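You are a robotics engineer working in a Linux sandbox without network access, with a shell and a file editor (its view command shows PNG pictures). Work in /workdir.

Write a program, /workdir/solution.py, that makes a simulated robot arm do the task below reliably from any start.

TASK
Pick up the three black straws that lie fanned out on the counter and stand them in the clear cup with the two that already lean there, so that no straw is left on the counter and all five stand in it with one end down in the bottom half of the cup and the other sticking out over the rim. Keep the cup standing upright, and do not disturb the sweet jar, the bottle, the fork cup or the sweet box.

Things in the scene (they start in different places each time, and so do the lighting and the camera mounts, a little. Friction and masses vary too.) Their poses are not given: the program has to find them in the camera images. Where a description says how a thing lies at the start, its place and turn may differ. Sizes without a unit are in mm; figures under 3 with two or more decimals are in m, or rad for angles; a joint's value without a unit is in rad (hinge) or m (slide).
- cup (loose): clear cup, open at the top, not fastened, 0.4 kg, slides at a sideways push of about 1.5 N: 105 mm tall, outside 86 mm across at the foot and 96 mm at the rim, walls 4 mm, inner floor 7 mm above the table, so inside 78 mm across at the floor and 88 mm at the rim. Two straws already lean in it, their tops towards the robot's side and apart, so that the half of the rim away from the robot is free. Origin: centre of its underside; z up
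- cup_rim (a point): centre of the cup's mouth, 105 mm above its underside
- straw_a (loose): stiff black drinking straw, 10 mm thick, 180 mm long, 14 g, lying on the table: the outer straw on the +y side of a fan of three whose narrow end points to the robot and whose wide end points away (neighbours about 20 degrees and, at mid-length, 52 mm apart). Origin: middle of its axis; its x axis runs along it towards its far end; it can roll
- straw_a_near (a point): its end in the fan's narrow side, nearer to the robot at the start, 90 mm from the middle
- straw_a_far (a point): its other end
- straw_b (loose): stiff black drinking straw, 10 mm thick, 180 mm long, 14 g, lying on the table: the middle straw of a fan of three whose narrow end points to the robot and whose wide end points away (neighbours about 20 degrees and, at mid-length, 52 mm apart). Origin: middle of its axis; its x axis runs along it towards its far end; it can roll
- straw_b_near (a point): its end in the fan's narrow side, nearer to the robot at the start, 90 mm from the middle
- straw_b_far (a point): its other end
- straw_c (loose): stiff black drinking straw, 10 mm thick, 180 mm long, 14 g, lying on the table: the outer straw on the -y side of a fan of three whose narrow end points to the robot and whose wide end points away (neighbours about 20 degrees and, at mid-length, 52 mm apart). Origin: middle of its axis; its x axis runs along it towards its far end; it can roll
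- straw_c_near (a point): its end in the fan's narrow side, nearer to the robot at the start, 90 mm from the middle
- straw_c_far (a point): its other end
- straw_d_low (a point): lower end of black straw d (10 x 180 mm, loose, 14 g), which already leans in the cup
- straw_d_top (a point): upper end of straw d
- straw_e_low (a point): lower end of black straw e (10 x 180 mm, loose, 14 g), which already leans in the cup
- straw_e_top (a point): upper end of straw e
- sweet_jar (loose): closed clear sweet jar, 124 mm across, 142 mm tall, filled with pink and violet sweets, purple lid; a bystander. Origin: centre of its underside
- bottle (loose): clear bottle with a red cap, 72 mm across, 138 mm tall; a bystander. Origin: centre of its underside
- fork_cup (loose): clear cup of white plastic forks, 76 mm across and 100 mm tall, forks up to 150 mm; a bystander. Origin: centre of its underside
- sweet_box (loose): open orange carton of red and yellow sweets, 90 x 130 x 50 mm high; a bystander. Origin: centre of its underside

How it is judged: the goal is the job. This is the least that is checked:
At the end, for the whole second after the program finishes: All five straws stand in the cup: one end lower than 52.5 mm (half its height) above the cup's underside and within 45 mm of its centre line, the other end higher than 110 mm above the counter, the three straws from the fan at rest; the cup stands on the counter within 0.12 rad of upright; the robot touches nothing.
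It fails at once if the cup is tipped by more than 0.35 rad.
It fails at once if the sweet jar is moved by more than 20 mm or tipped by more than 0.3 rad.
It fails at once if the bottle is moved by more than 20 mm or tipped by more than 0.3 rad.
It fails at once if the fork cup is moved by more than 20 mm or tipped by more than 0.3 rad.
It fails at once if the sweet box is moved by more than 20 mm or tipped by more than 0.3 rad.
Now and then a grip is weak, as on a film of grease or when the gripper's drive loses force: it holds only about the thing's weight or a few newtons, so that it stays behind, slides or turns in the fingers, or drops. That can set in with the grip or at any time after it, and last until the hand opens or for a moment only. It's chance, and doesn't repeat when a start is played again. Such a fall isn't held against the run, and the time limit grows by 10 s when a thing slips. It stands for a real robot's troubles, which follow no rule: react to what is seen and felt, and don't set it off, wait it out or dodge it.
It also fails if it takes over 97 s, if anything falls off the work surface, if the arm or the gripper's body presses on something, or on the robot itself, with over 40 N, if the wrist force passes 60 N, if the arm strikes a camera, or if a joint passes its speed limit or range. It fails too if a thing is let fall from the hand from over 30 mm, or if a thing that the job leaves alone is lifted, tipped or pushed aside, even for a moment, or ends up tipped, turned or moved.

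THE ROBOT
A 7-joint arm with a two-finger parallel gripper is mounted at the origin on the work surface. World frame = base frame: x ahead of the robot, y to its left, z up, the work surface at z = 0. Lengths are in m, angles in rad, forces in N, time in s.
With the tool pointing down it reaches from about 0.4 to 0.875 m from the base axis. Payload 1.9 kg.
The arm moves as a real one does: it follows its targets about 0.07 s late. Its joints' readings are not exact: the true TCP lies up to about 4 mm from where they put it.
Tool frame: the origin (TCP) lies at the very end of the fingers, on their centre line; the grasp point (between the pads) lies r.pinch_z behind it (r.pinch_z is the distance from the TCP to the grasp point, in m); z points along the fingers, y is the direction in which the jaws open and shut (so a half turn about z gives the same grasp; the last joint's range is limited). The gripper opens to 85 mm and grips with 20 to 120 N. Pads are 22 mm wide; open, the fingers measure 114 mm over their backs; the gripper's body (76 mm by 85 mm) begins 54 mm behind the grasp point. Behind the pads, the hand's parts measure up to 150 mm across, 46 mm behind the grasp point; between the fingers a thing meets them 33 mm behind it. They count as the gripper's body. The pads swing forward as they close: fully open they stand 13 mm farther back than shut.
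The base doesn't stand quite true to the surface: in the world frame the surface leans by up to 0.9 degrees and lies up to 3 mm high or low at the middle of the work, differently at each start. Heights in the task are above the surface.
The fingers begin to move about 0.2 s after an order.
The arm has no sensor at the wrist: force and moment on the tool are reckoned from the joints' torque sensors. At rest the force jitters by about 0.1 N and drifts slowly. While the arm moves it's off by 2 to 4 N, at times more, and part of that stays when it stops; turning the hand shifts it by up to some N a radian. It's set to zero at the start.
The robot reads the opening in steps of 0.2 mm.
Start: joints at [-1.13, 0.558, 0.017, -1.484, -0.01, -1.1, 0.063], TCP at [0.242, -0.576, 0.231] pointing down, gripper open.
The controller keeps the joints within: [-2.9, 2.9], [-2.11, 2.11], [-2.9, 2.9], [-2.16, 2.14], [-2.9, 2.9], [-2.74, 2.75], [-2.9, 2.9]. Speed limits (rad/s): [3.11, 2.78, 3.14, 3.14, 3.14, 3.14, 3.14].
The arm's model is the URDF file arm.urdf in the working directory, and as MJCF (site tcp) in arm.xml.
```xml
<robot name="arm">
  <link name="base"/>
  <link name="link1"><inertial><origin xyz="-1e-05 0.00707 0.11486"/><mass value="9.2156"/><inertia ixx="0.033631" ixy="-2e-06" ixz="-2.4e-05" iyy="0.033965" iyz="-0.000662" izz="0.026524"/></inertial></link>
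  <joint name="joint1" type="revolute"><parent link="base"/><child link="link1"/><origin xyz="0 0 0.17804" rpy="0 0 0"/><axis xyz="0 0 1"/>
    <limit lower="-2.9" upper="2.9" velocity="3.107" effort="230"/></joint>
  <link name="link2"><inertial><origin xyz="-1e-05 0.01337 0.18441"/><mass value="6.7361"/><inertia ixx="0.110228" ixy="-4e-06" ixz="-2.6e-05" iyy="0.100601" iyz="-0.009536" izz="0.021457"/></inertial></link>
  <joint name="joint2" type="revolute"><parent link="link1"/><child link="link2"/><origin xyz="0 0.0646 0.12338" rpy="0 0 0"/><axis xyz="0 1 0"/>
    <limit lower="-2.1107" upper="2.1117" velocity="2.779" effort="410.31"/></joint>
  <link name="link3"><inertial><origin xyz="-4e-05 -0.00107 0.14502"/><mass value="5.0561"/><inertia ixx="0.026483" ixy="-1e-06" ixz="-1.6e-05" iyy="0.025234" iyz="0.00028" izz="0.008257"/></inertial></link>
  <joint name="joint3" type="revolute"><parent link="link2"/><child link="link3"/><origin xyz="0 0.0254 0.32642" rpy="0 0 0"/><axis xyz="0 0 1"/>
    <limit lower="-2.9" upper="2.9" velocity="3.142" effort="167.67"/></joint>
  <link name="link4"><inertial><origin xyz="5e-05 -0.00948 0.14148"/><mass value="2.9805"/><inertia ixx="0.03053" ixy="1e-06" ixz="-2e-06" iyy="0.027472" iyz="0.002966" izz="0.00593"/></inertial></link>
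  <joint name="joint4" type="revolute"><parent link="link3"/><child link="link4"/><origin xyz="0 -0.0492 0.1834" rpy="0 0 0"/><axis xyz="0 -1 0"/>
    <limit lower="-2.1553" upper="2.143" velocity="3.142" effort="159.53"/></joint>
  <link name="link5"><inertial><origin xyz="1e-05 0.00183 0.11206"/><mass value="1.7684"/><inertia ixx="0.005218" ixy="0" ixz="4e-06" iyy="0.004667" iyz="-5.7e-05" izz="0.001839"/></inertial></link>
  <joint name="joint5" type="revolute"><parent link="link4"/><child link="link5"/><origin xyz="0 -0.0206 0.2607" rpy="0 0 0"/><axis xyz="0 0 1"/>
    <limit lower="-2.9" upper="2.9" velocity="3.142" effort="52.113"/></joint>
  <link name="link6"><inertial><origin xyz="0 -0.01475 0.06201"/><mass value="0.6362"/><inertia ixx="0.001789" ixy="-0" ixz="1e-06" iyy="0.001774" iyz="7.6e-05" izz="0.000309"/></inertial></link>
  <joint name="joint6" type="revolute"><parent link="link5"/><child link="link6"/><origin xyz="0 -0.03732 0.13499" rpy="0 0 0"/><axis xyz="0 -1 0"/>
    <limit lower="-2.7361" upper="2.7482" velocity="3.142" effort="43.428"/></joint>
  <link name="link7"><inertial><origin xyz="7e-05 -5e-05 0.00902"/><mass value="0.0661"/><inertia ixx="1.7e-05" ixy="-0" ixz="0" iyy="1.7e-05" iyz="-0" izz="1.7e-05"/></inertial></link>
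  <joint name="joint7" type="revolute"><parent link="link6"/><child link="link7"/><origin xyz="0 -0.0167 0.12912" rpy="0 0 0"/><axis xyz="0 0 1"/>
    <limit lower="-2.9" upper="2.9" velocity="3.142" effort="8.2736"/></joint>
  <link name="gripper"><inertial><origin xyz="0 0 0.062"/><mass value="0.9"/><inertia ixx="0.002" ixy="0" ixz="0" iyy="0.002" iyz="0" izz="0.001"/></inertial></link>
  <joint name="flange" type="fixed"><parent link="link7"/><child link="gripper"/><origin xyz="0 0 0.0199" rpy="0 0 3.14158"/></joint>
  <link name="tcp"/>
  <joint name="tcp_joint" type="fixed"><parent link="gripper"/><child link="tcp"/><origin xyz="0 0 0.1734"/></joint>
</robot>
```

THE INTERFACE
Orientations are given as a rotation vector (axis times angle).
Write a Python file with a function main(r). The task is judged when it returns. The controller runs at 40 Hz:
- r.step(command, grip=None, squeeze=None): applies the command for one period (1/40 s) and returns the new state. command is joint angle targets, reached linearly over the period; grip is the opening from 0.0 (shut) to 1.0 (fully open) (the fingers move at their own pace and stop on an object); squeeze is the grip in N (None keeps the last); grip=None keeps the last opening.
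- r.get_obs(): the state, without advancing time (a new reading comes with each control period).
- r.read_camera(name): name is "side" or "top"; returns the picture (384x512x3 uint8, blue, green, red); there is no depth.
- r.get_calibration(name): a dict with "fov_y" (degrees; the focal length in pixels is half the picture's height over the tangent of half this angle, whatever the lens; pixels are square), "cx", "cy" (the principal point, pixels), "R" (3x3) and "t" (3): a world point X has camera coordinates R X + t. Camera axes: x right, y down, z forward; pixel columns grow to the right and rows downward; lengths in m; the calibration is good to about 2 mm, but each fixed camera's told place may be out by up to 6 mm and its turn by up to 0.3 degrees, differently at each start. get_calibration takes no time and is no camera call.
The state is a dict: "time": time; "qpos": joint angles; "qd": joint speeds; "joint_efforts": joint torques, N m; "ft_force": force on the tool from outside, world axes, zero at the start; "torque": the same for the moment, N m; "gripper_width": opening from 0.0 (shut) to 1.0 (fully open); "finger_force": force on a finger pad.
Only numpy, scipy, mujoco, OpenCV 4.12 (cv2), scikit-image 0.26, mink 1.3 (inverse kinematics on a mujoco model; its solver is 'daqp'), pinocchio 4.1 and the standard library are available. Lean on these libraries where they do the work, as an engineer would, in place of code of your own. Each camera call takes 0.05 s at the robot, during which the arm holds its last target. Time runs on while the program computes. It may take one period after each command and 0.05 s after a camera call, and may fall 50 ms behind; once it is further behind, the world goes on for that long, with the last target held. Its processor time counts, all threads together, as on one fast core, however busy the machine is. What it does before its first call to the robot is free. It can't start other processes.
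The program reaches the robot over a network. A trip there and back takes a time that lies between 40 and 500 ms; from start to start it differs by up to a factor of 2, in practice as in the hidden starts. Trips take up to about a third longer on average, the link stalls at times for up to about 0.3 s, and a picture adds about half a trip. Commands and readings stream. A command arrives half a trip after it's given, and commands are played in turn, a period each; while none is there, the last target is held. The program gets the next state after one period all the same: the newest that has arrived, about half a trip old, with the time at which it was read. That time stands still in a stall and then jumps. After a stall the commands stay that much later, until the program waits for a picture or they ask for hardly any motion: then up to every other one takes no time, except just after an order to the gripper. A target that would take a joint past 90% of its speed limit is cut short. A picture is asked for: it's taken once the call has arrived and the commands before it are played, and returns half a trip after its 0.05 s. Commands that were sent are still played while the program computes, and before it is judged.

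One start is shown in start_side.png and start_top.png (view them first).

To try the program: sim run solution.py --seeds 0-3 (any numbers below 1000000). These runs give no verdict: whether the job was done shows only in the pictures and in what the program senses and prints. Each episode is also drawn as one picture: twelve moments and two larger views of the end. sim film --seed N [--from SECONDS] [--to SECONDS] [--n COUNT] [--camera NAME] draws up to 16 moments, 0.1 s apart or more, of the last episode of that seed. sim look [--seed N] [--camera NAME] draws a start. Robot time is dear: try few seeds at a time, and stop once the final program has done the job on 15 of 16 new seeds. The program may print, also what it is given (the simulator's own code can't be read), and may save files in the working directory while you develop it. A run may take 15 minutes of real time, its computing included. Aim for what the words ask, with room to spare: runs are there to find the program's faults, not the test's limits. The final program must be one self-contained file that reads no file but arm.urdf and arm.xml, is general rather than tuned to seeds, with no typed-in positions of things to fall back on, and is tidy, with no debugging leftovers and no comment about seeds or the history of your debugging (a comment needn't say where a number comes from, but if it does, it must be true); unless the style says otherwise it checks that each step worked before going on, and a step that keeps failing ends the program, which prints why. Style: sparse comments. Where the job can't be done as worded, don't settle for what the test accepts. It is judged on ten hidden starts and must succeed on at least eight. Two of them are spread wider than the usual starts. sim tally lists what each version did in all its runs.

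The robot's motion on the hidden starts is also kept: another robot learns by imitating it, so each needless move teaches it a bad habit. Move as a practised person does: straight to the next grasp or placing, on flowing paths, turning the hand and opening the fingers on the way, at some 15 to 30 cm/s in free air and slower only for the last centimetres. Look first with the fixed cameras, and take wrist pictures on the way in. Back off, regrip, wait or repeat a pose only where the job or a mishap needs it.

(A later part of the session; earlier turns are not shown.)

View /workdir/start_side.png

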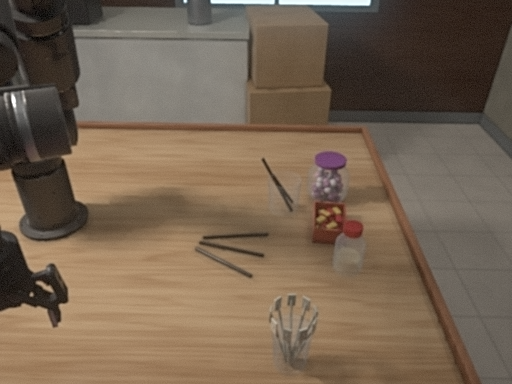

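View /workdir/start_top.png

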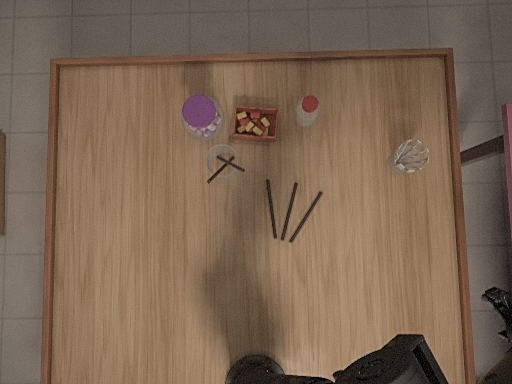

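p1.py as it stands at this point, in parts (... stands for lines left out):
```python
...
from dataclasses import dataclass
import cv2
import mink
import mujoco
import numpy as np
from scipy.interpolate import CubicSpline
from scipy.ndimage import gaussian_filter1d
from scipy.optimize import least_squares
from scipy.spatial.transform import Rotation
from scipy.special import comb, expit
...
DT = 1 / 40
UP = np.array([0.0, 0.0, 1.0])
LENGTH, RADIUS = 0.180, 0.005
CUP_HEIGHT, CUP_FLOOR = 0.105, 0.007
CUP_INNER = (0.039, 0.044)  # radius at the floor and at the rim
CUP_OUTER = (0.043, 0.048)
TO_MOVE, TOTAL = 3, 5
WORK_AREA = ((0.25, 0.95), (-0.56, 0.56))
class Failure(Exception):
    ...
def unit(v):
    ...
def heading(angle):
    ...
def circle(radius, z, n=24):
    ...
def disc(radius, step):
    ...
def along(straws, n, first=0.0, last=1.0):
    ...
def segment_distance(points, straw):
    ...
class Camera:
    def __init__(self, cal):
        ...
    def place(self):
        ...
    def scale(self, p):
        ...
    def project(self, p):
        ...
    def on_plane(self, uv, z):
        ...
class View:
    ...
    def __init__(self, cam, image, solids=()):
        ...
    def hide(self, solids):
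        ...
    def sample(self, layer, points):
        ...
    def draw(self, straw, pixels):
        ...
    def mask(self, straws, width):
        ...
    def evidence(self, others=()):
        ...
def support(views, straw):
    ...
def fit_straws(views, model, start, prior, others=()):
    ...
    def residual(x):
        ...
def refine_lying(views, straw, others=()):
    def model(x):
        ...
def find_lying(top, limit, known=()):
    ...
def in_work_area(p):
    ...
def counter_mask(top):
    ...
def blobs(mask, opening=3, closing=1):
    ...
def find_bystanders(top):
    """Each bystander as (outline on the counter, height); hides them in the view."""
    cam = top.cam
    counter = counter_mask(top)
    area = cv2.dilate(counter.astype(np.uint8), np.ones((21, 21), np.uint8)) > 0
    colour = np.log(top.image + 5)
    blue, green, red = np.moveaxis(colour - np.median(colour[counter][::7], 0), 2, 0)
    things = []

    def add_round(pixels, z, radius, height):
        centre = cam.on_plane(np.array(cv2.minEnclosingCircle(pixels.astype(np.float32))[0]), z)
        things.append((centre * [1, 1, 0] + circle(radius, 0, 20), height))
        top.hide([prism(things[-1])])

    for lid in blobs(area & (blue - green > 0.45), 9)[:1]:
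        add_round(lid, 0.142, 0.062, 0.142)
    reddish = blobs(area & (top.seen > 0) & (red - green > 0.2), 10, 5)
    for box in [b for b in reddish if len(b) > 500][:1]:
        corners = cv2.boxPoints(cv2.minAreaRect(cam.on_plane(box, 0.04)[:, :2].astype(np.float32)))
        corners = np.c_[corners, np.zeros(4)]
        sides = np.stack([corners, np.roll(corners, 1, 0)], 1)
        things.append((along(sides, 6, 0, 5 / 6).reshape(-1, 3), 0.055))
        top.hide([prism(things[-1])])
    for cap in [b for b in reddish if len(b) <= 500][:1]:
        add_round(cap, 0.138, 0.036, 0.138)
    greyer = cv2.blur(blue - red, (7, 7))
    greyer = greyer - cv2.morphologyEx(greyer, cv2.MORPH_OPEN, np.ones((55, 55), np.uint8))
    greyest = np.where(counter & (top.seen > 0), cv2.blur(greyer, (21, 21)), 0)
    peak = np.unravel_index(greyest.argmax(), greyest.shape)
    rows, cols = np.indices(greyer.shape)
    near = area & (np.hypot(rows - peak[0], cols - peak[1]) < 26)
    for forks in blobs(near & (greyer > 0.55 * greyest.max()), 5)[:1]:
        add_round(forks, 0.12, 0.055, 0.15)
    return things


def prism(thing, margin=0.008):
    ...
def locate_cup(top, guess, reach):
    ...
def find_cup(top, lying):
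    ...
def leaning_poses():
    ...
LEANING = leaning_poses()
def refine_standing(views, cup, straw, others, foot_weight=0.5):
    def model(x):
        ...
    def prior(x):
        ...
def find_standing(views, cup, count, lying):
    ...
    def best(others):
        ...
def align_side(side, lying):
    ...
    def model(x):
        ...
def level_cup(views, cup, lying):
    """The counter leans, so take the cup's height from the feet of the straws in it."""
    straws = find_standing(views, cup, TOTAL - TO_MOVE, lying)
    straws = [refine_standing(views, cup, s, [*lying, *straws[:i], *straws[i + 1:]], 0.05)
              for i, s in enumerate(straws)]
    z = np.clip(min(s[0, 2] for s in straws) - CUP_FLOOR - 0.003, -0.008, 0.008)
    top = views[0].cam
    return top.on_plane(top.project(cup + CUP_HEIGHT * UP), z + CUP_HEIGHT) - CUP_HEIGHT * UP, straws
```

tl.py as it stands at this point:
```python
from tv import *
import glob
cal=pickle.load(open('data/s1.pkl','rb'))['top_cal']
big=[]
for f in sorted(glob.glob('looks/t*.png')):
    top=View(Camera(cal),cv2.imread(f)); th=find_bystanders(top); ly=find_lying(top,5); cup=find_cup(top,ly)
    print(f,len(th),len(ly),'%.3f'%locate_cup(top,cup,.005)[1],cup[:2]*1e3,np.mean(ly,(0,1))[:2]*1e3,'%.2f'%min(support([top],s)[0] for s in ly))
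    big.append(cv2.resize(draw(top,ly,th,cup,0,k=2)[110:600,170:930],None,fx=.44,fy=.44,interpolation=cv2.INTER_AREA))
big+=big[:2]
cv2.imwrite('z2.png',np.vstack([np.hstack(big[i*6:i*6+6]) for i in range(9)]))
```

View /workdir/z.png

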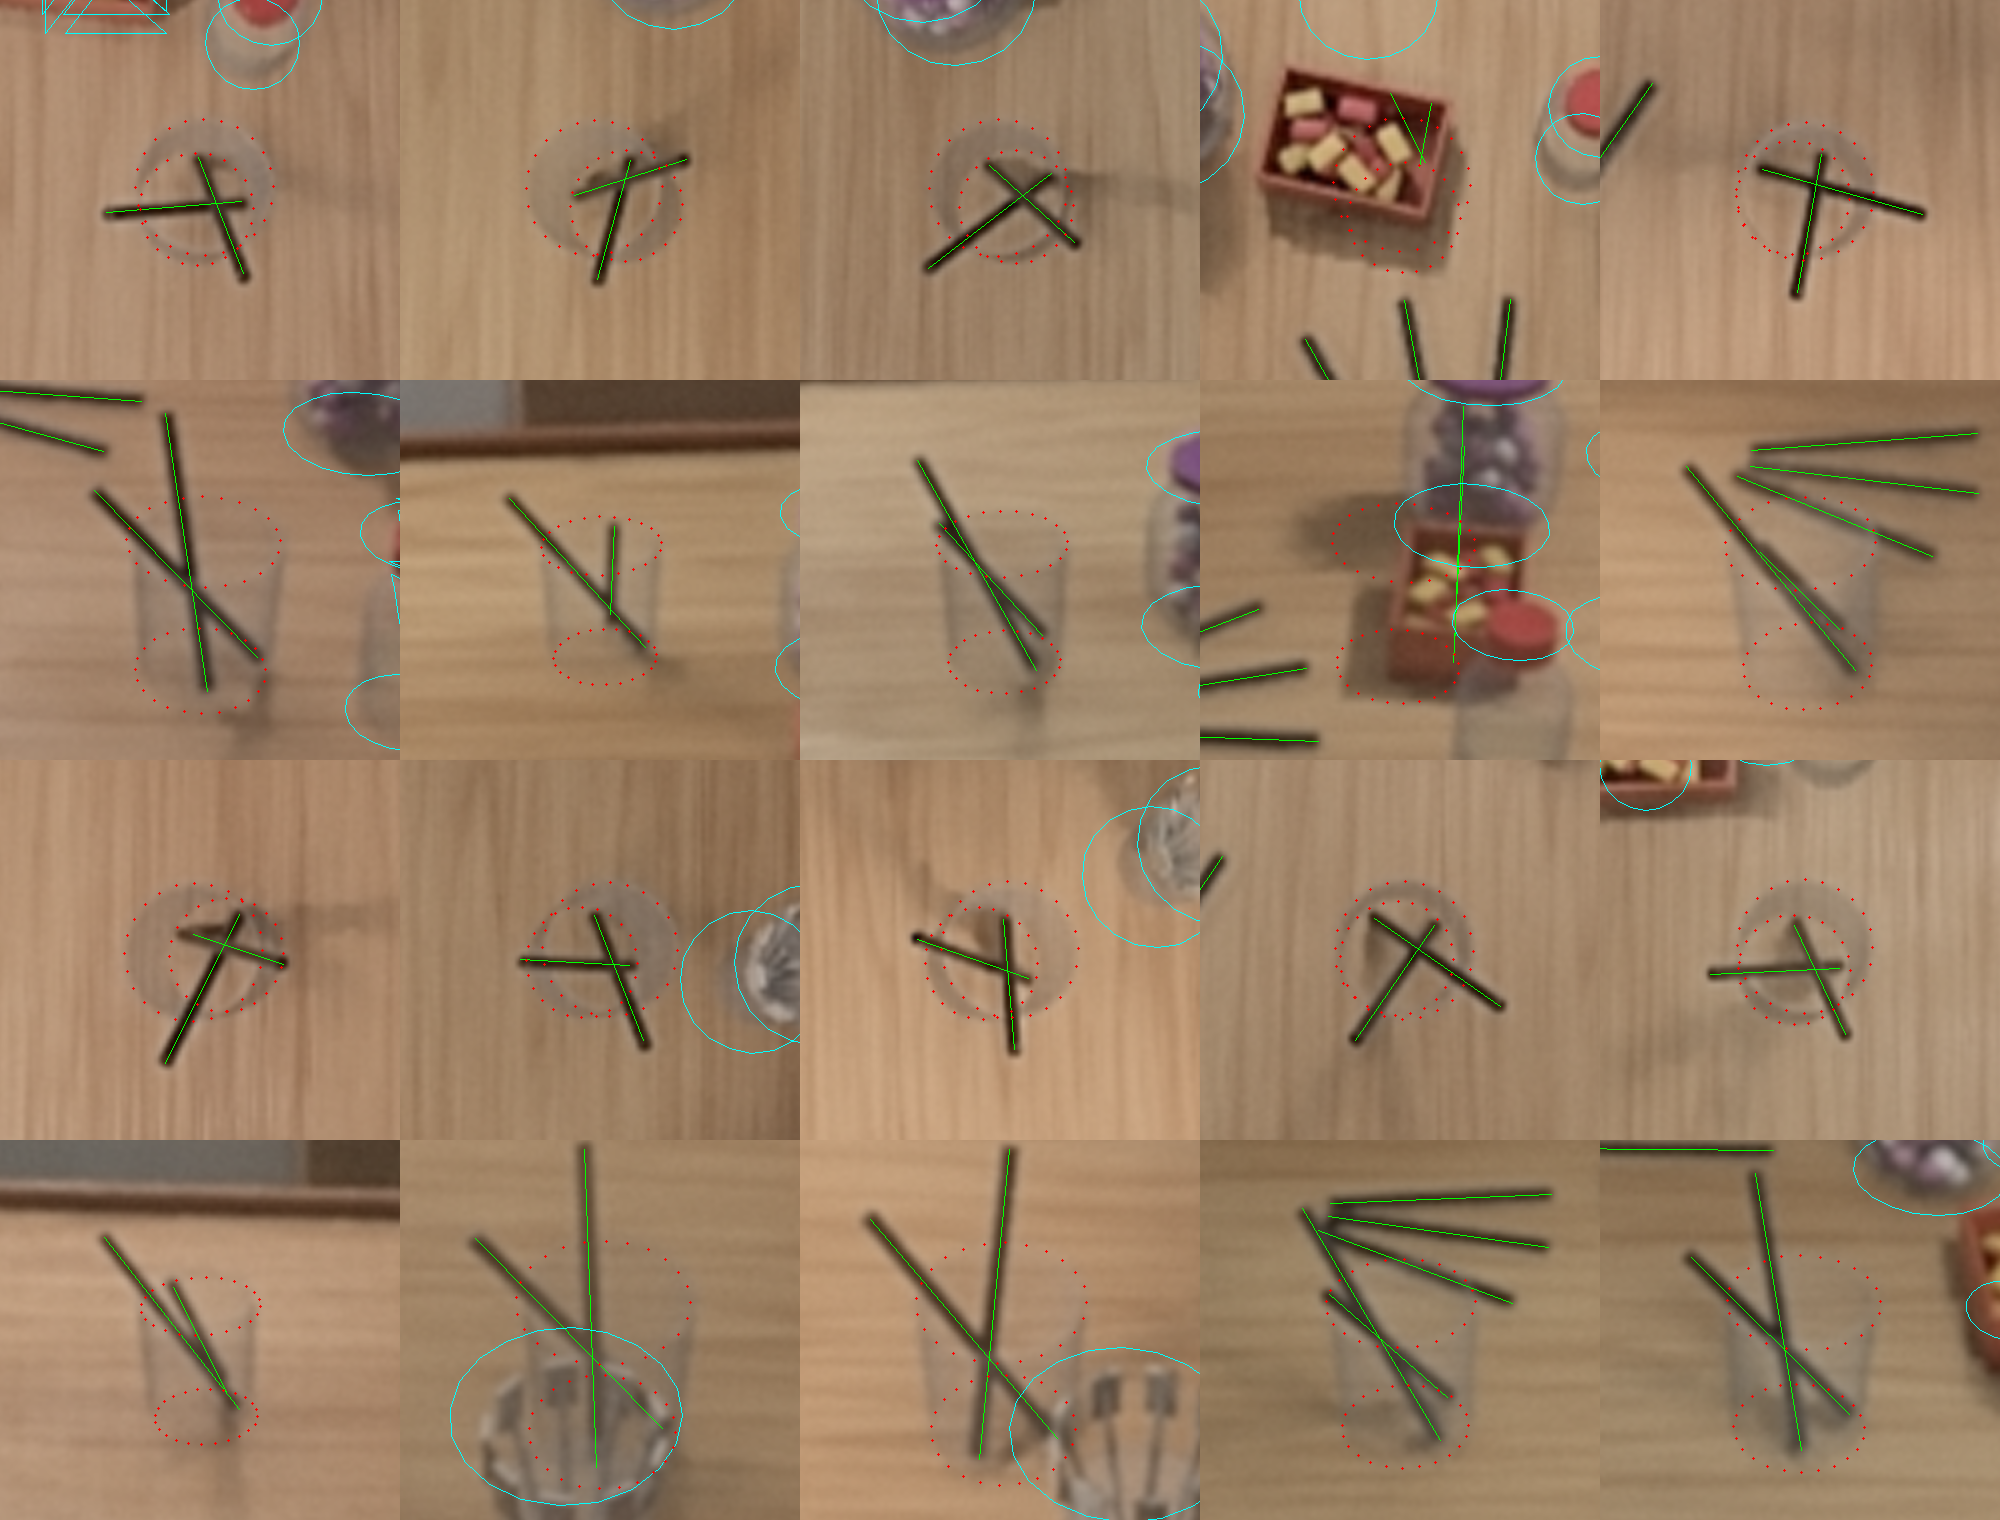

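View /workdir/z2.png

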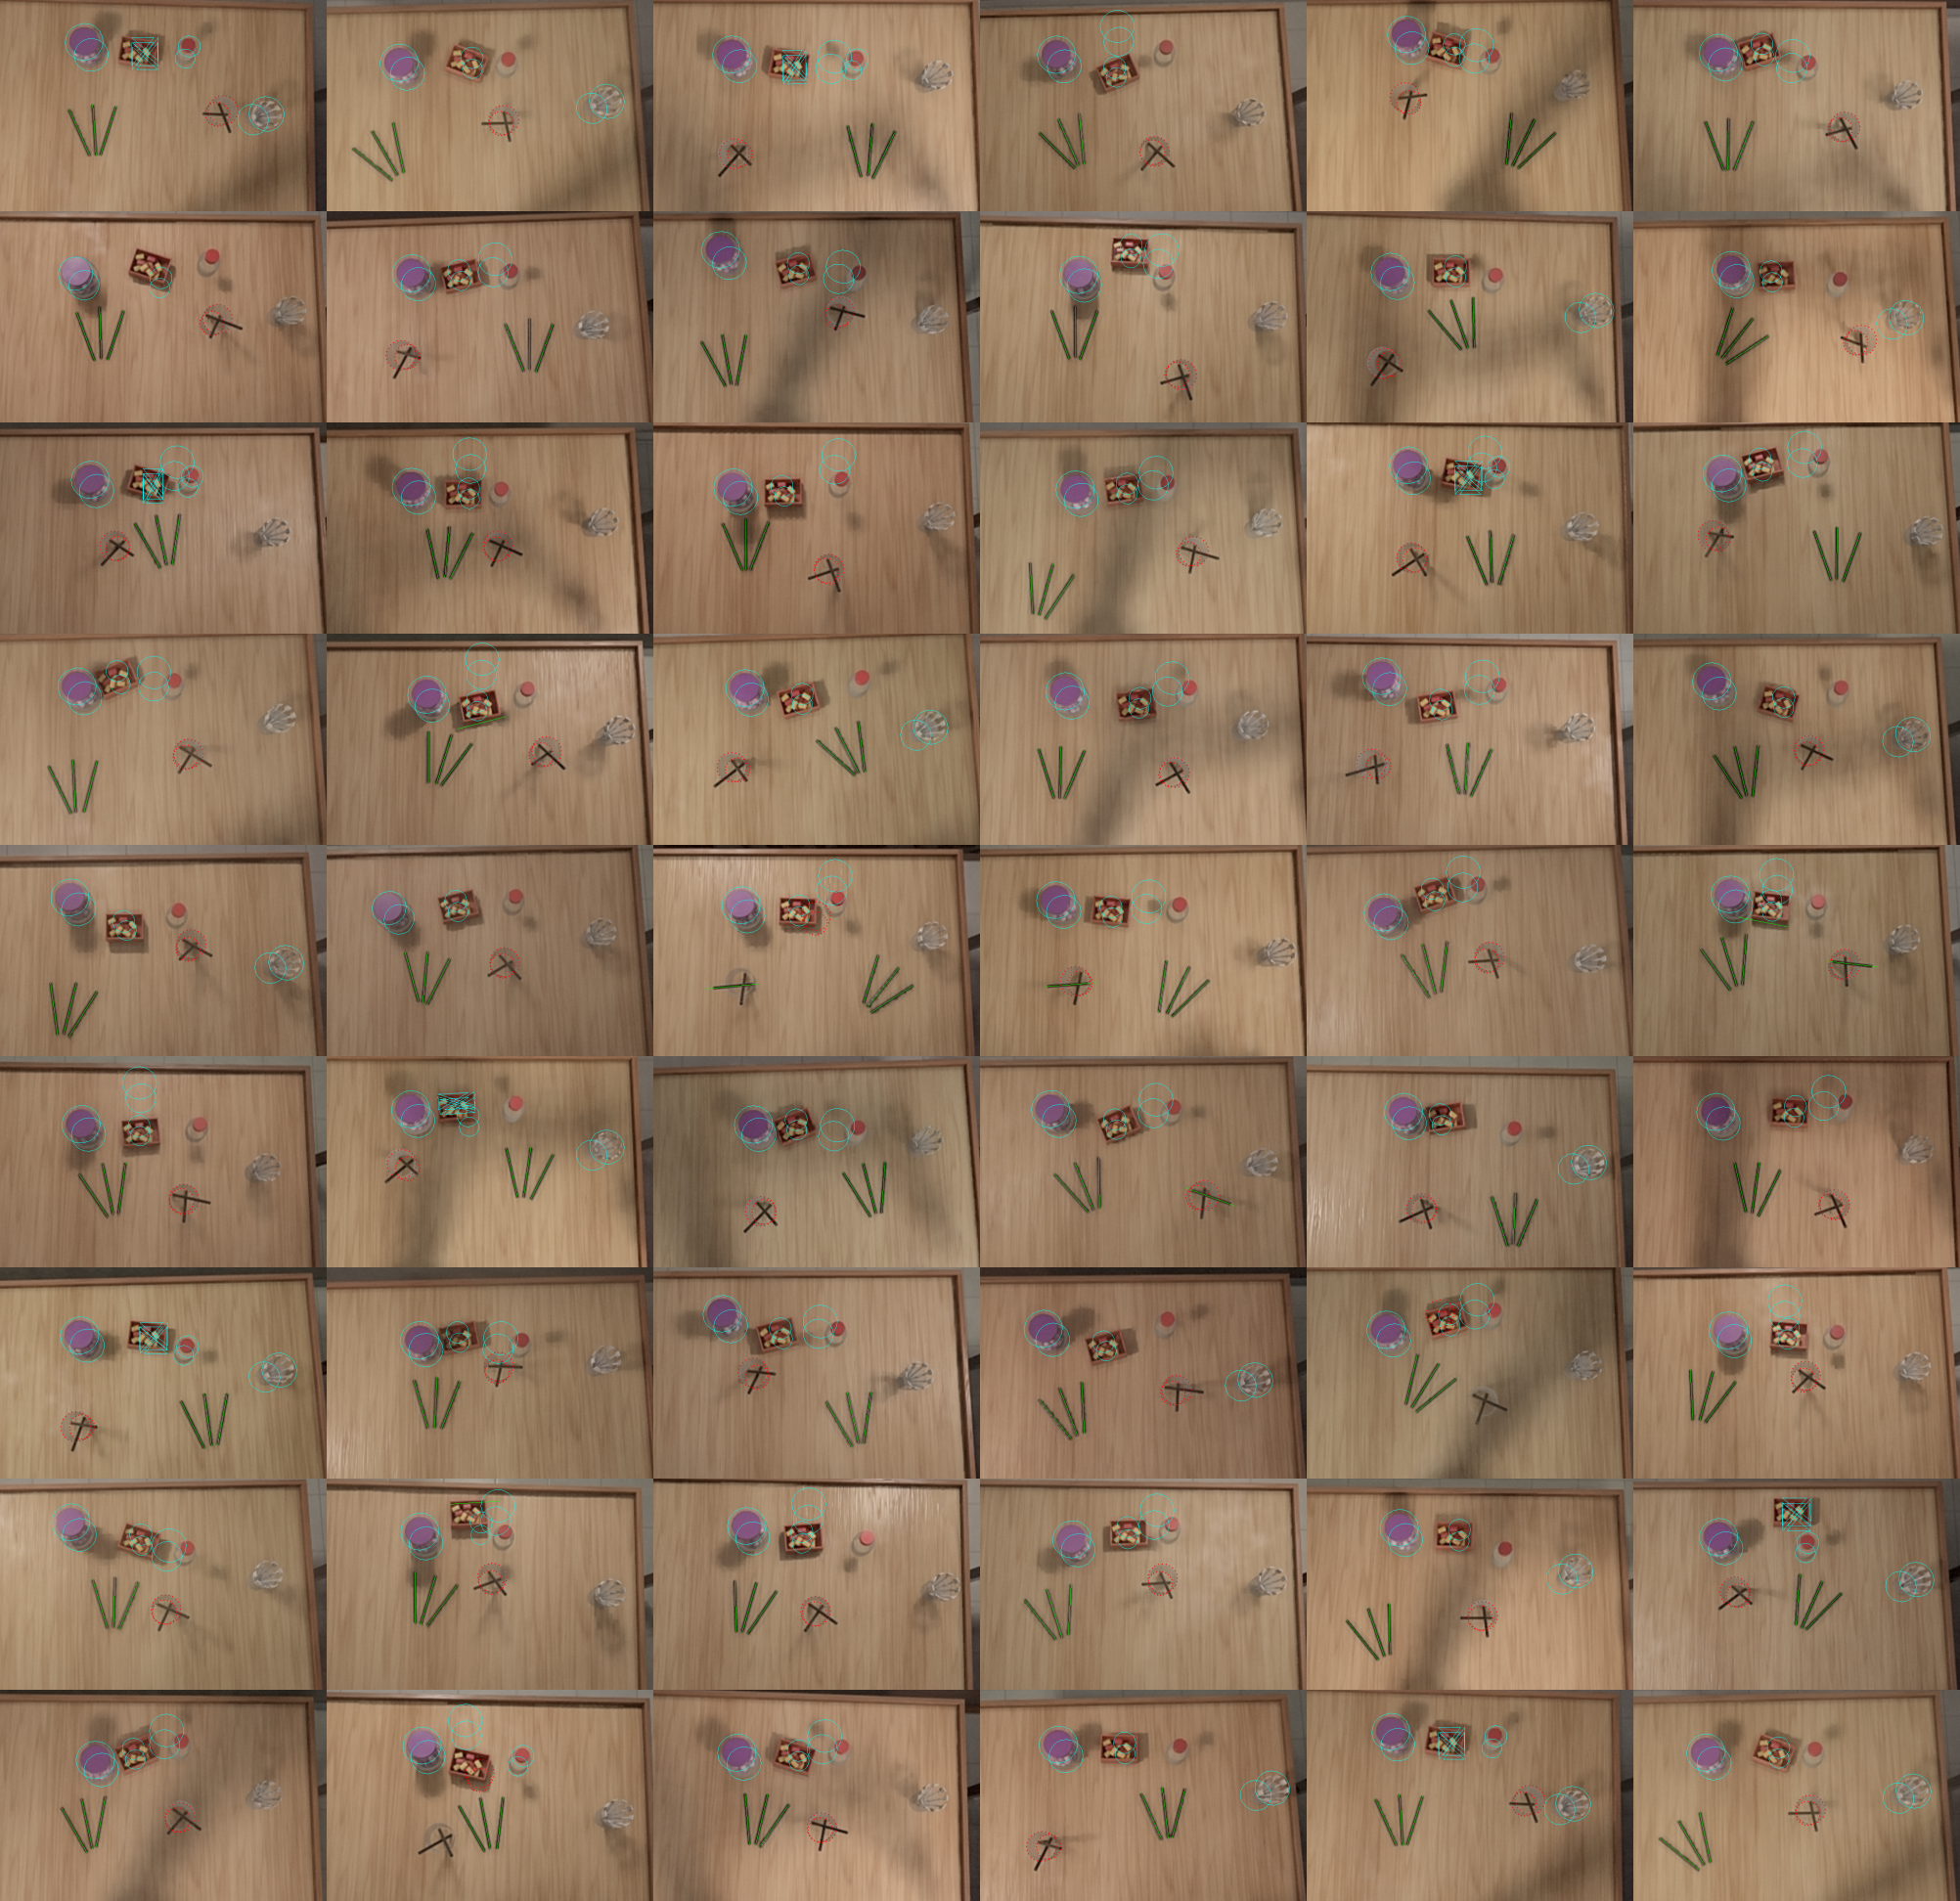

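```bash
cd /workdir; python3 - <<'E'
s=open('p1.py').read()
a=s.index('    reddish = blobs'); b=s.index('def prism')
s=s[:a]+'''    reddish = area & (top.seen > 0) & (red - green > 0.17)
    # Unlike the box, the cap is red and bright all over.
    plain = cv2.erode(np.where(reddish, red, -9).astype(np.float32), cv2.getStructuringElement(cv2.MORPH_ELLIPSE, (9, 9)))
    for cap in blobs(plain > max(plain.max() - 0.12, -2), 2)[:1]:
        add_round(cap, 0.138, 0.036, 0.138)
    for box in blobs(reddish & ~near(cap.mean(0), 11), 13, 15)[:1]:
        corners = cv2.boxPoints(cv2.minAreaRect(cam.on_plane(box, 0.04)[:, :2].astype(np.float32)))
        corners = np.c_[corners, np.zeros(4)]
        sides = np.stack([corners, np.roll(corners, 1, 0)], 1)
        things.append((along(sides, 6, 0, 5 / 6).reshape(-1, 3), 0.055))
        top.hide([prism(things[-1], 0.015)])
    grey = np.where(counter & (top.seen > 0), blue - red, 0).astype(np.float32)
    grey = cv2.blur(grey, (5, 5)) - np.maximum(cv2.morphologyEx(grey, cv2.MORPH_OPEN, np.ones((45, 45), np.uint8)), 0)
    _, greyest, _, peak = cv2.minMaxLoc(cv2.blur(grey, (25, 25)))
    for forks in blobs(near(peak, 26) & (grey > 0.55 * greyest), 5)[:1]:
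        add_round(forks, 0.12, 0.055, 0.15)
    if len(things) < 4:
        raise Failure("not all of the things to keep clear of were found")
    return things


'''+s[b:]
s=s.replace('''    things = []

    def add_round''','''    rows, cols = np.indices(counter.shape)
    things = []

    def near(pixel, radius):
        return np.hypot(cols - pixel[0], rows - pixel[1]) < radius

    def add_round''')
s=s.replace("min(s[0, 2] for s in straws) - CUP_FLOOR - 0.003, -0.008, 0.008)","np.mean([s[0, 2] for s in straws]) - CUP_FLOOR - 0.004, -0.006, 0.006)")
open('p1.py','w').write(s)
E
sed -i 's/find_lying(top,5)/find_lying(top,3)/' tl.py
export OMP_NUM_THREADS=1 OPENBLAS_NUM_THREADS=1; python3 tv.py | grep cup; python3 tl.py | awk '{print $2,$3}' | sort | uniq -c
```

View /workdir/z2.png

```text
0 4 3 cup [ 628.1 -119.8   -4.2] shift [-8.8  0.5  2.1] t [ 20.8 102.1  41.8  32.8  10.9  81.8] 0.085035704
1 4 3 cup [603.6 245.7   2.1] shift [ 8.8 -6.1 -7.8] t [10.6 80.9 37.8 34.3 11.6 76.6] 0.09748536
5 4 3 cup [595.9 114.    3.8] shift [-3.2 -0.5 -0.5] t [10.1 50.2 35.3 30.6 13.7 94.6] 0.09454757
7 4 3 cup [485.2  94.6   2.1] shift [-4.6  1.3  1.8] t [ 9.4 42.1 35.1 32.1 12.5 75. ] 0.10893862
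8 4 3 cup [ 521.2 -115.3    0.1] shift [-0.6 -1.8 -2.5] t [10.7 45.3 35.3 31.2 10.7 73. ] 0.06597919
9 4 3 cup [479.2 253.2  -4.8] shift [-11.   -1.7  -1.4] t [ 8.6 40.5 31.5 31.4 12.7 73.3] 0.1071795
10 4 3 cup [ 596.3 -284.9   -6. ] shift [-7.2  3.5  6. ] t [ 9.7 42.5 33.3 31.6  9.2 79.7] 0.092278115
11 4 3 cup [ 544.6 -279.8   -2.2] shift [7.  0.3 0.1] t [ 9.6 42.7 34.6 35.9  9.3 76.1] 0.09701225
14 4 3 cup [517.5 -81.6   0.4] shift [ 0.5 -4.9 -7.3] t [ 9.2 48.  37.1 30.3 11.7 72.6] 0.09810302
15 4 3 cup [ 636.  -127.3   -6. ] shift [ 0.4 -1.6 -2.7] t [ 9.2 43.9 31.1 32.1  9.5 77.9] 0.10703189
      6 4 3
Traceback (most recent call last):
  File "/workdir/tl.py", line 6, in <module>
    top=View(Camera(cal),cv2.imread(f)); th=find_bystanders(top); ly=find_lying(top,3); cup=find_cup(top,ly)
                                            ~~~~~~~~~~~~~~~^^^^^
  File "/workdir/p1.py", line 251, in find_bystanders
    raise Failure("not all of the things to keep clear of were found")
p1.Failure: not all of the things to keep clear of were found
```

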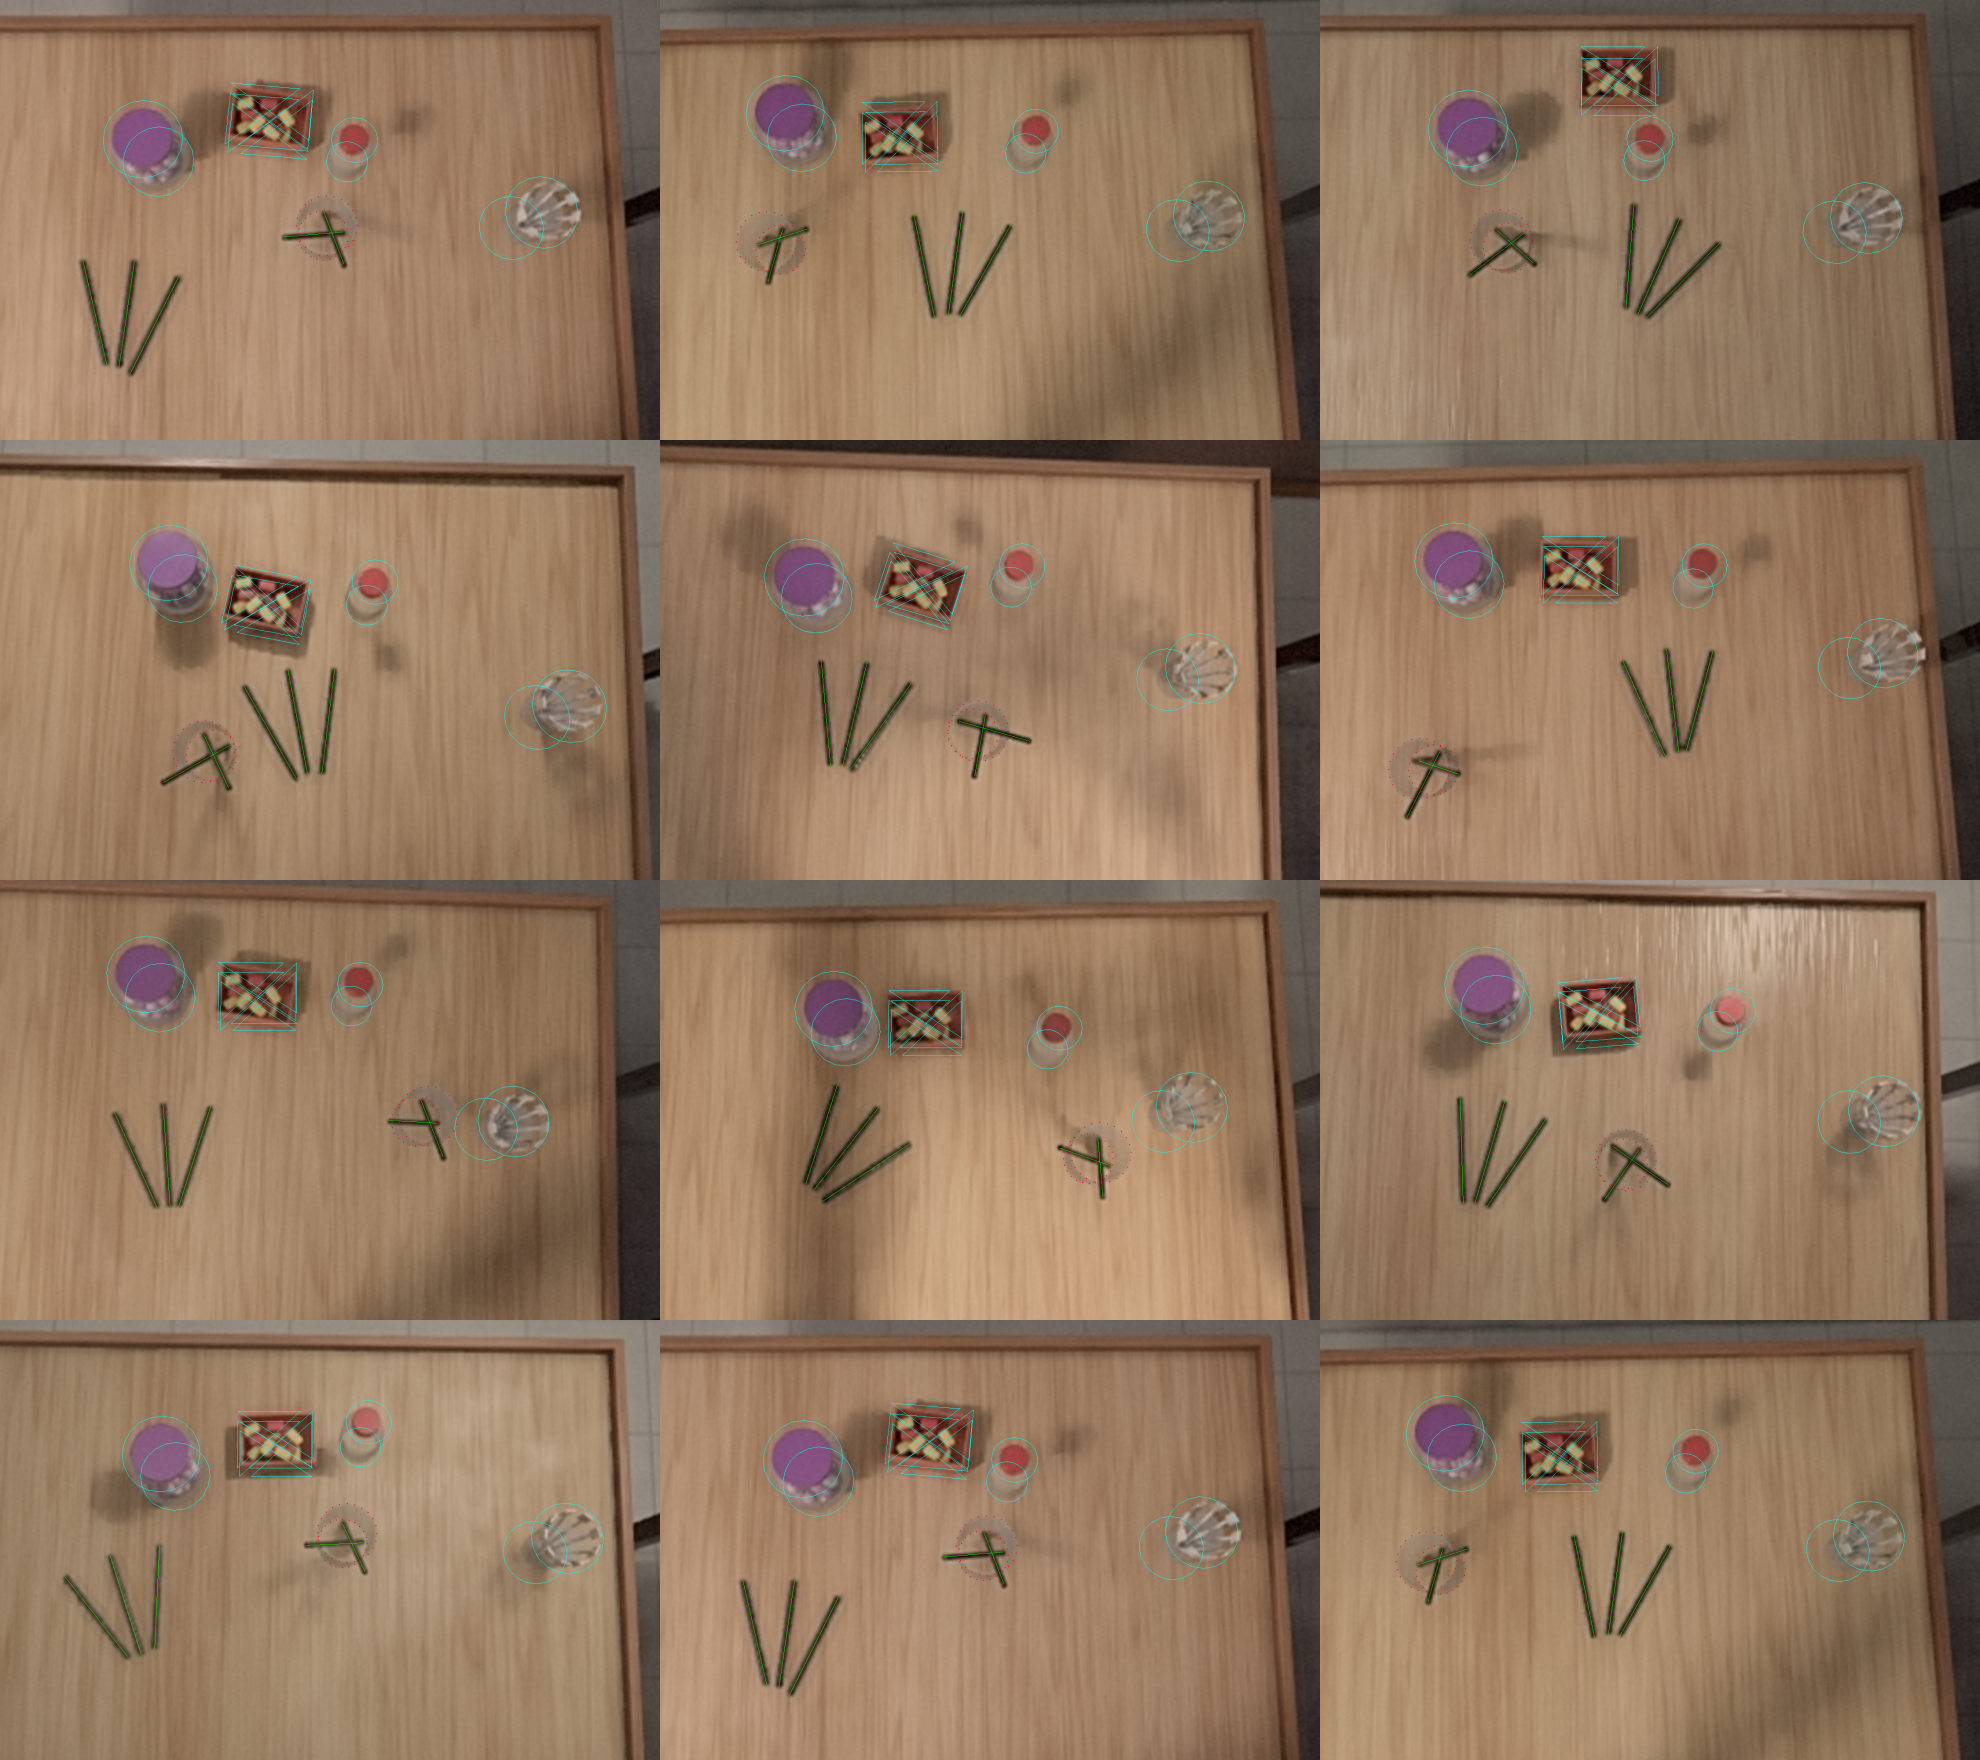

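```bash
cd /workdir; export OMP_NUM_THREADS=1 OPENBLAS_NUM_THREADS=1; sed -i 's/if len(things) < 4:/if len(things) < 0:/' p1.py; python3 tl.py | awk '$2!=4||$3!=3'
```

View /workdir/z2.png

```text
looks/t105.png 3 3 0.107 [ 613.6 -254.6] [580.2 143.6] 1.00
looks/t122.png 3 3 0.088 [ 584.1 -124. ] [544.7 150.6] 1.00
```

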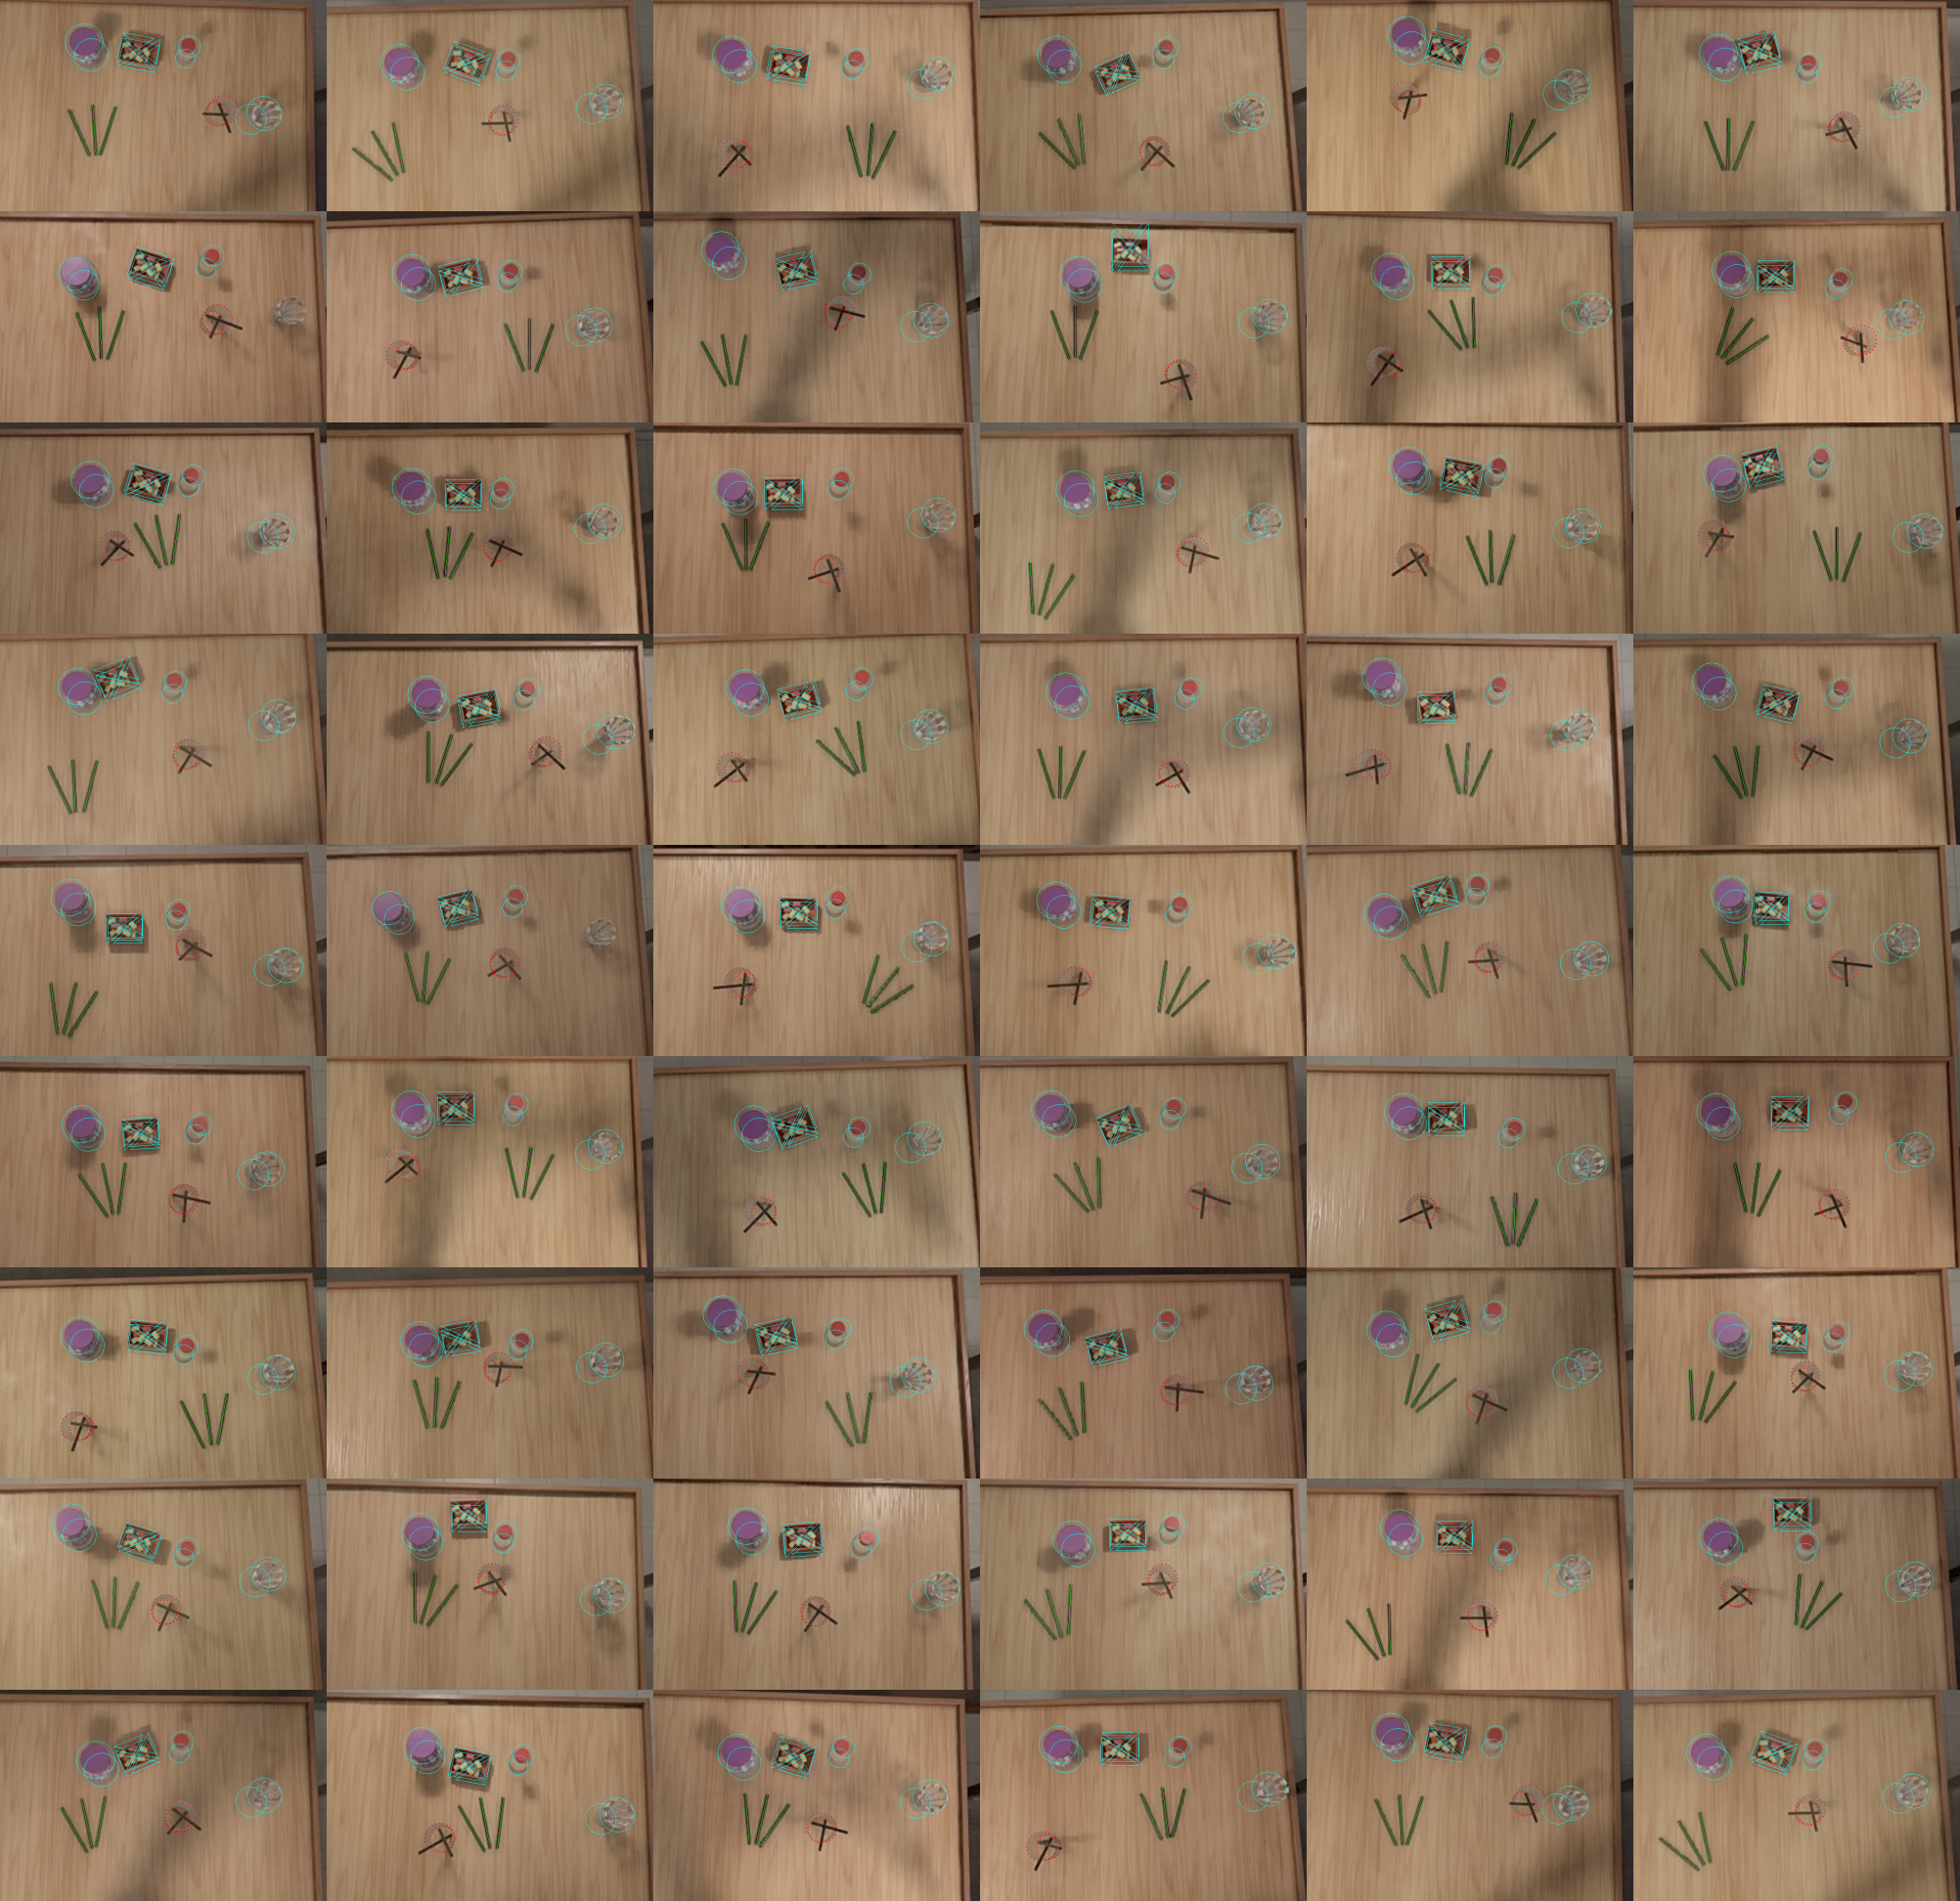

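```bash
cd /workdir; export OMP_NUM_THREADS=1 OPENBLAS_NUM_THREADS=1; sed 's/^    for forks in blobs(near/    print(greyest,peak); cv2.imwrite("z.png",np.clip(grey*600+60,0,255).astype(np.uint8))\n&/' p1.py > pt.py; python3 -c "
from pt import *
import pickle
cal=pickle.load(open('data/s1.pkl','rb'))['top_cal']
for s in (106,122,105): print(len(find_bystanders(View(Camera(cal),cv2.imread('looks/t%d.png'%s)))))
"
```

View /workdir/z.png

```text
0.22929002344608307 (391, 189)
4
0.3533545732498169 (156, 128)
3
0.40671306848526 (173, 126)
3
```

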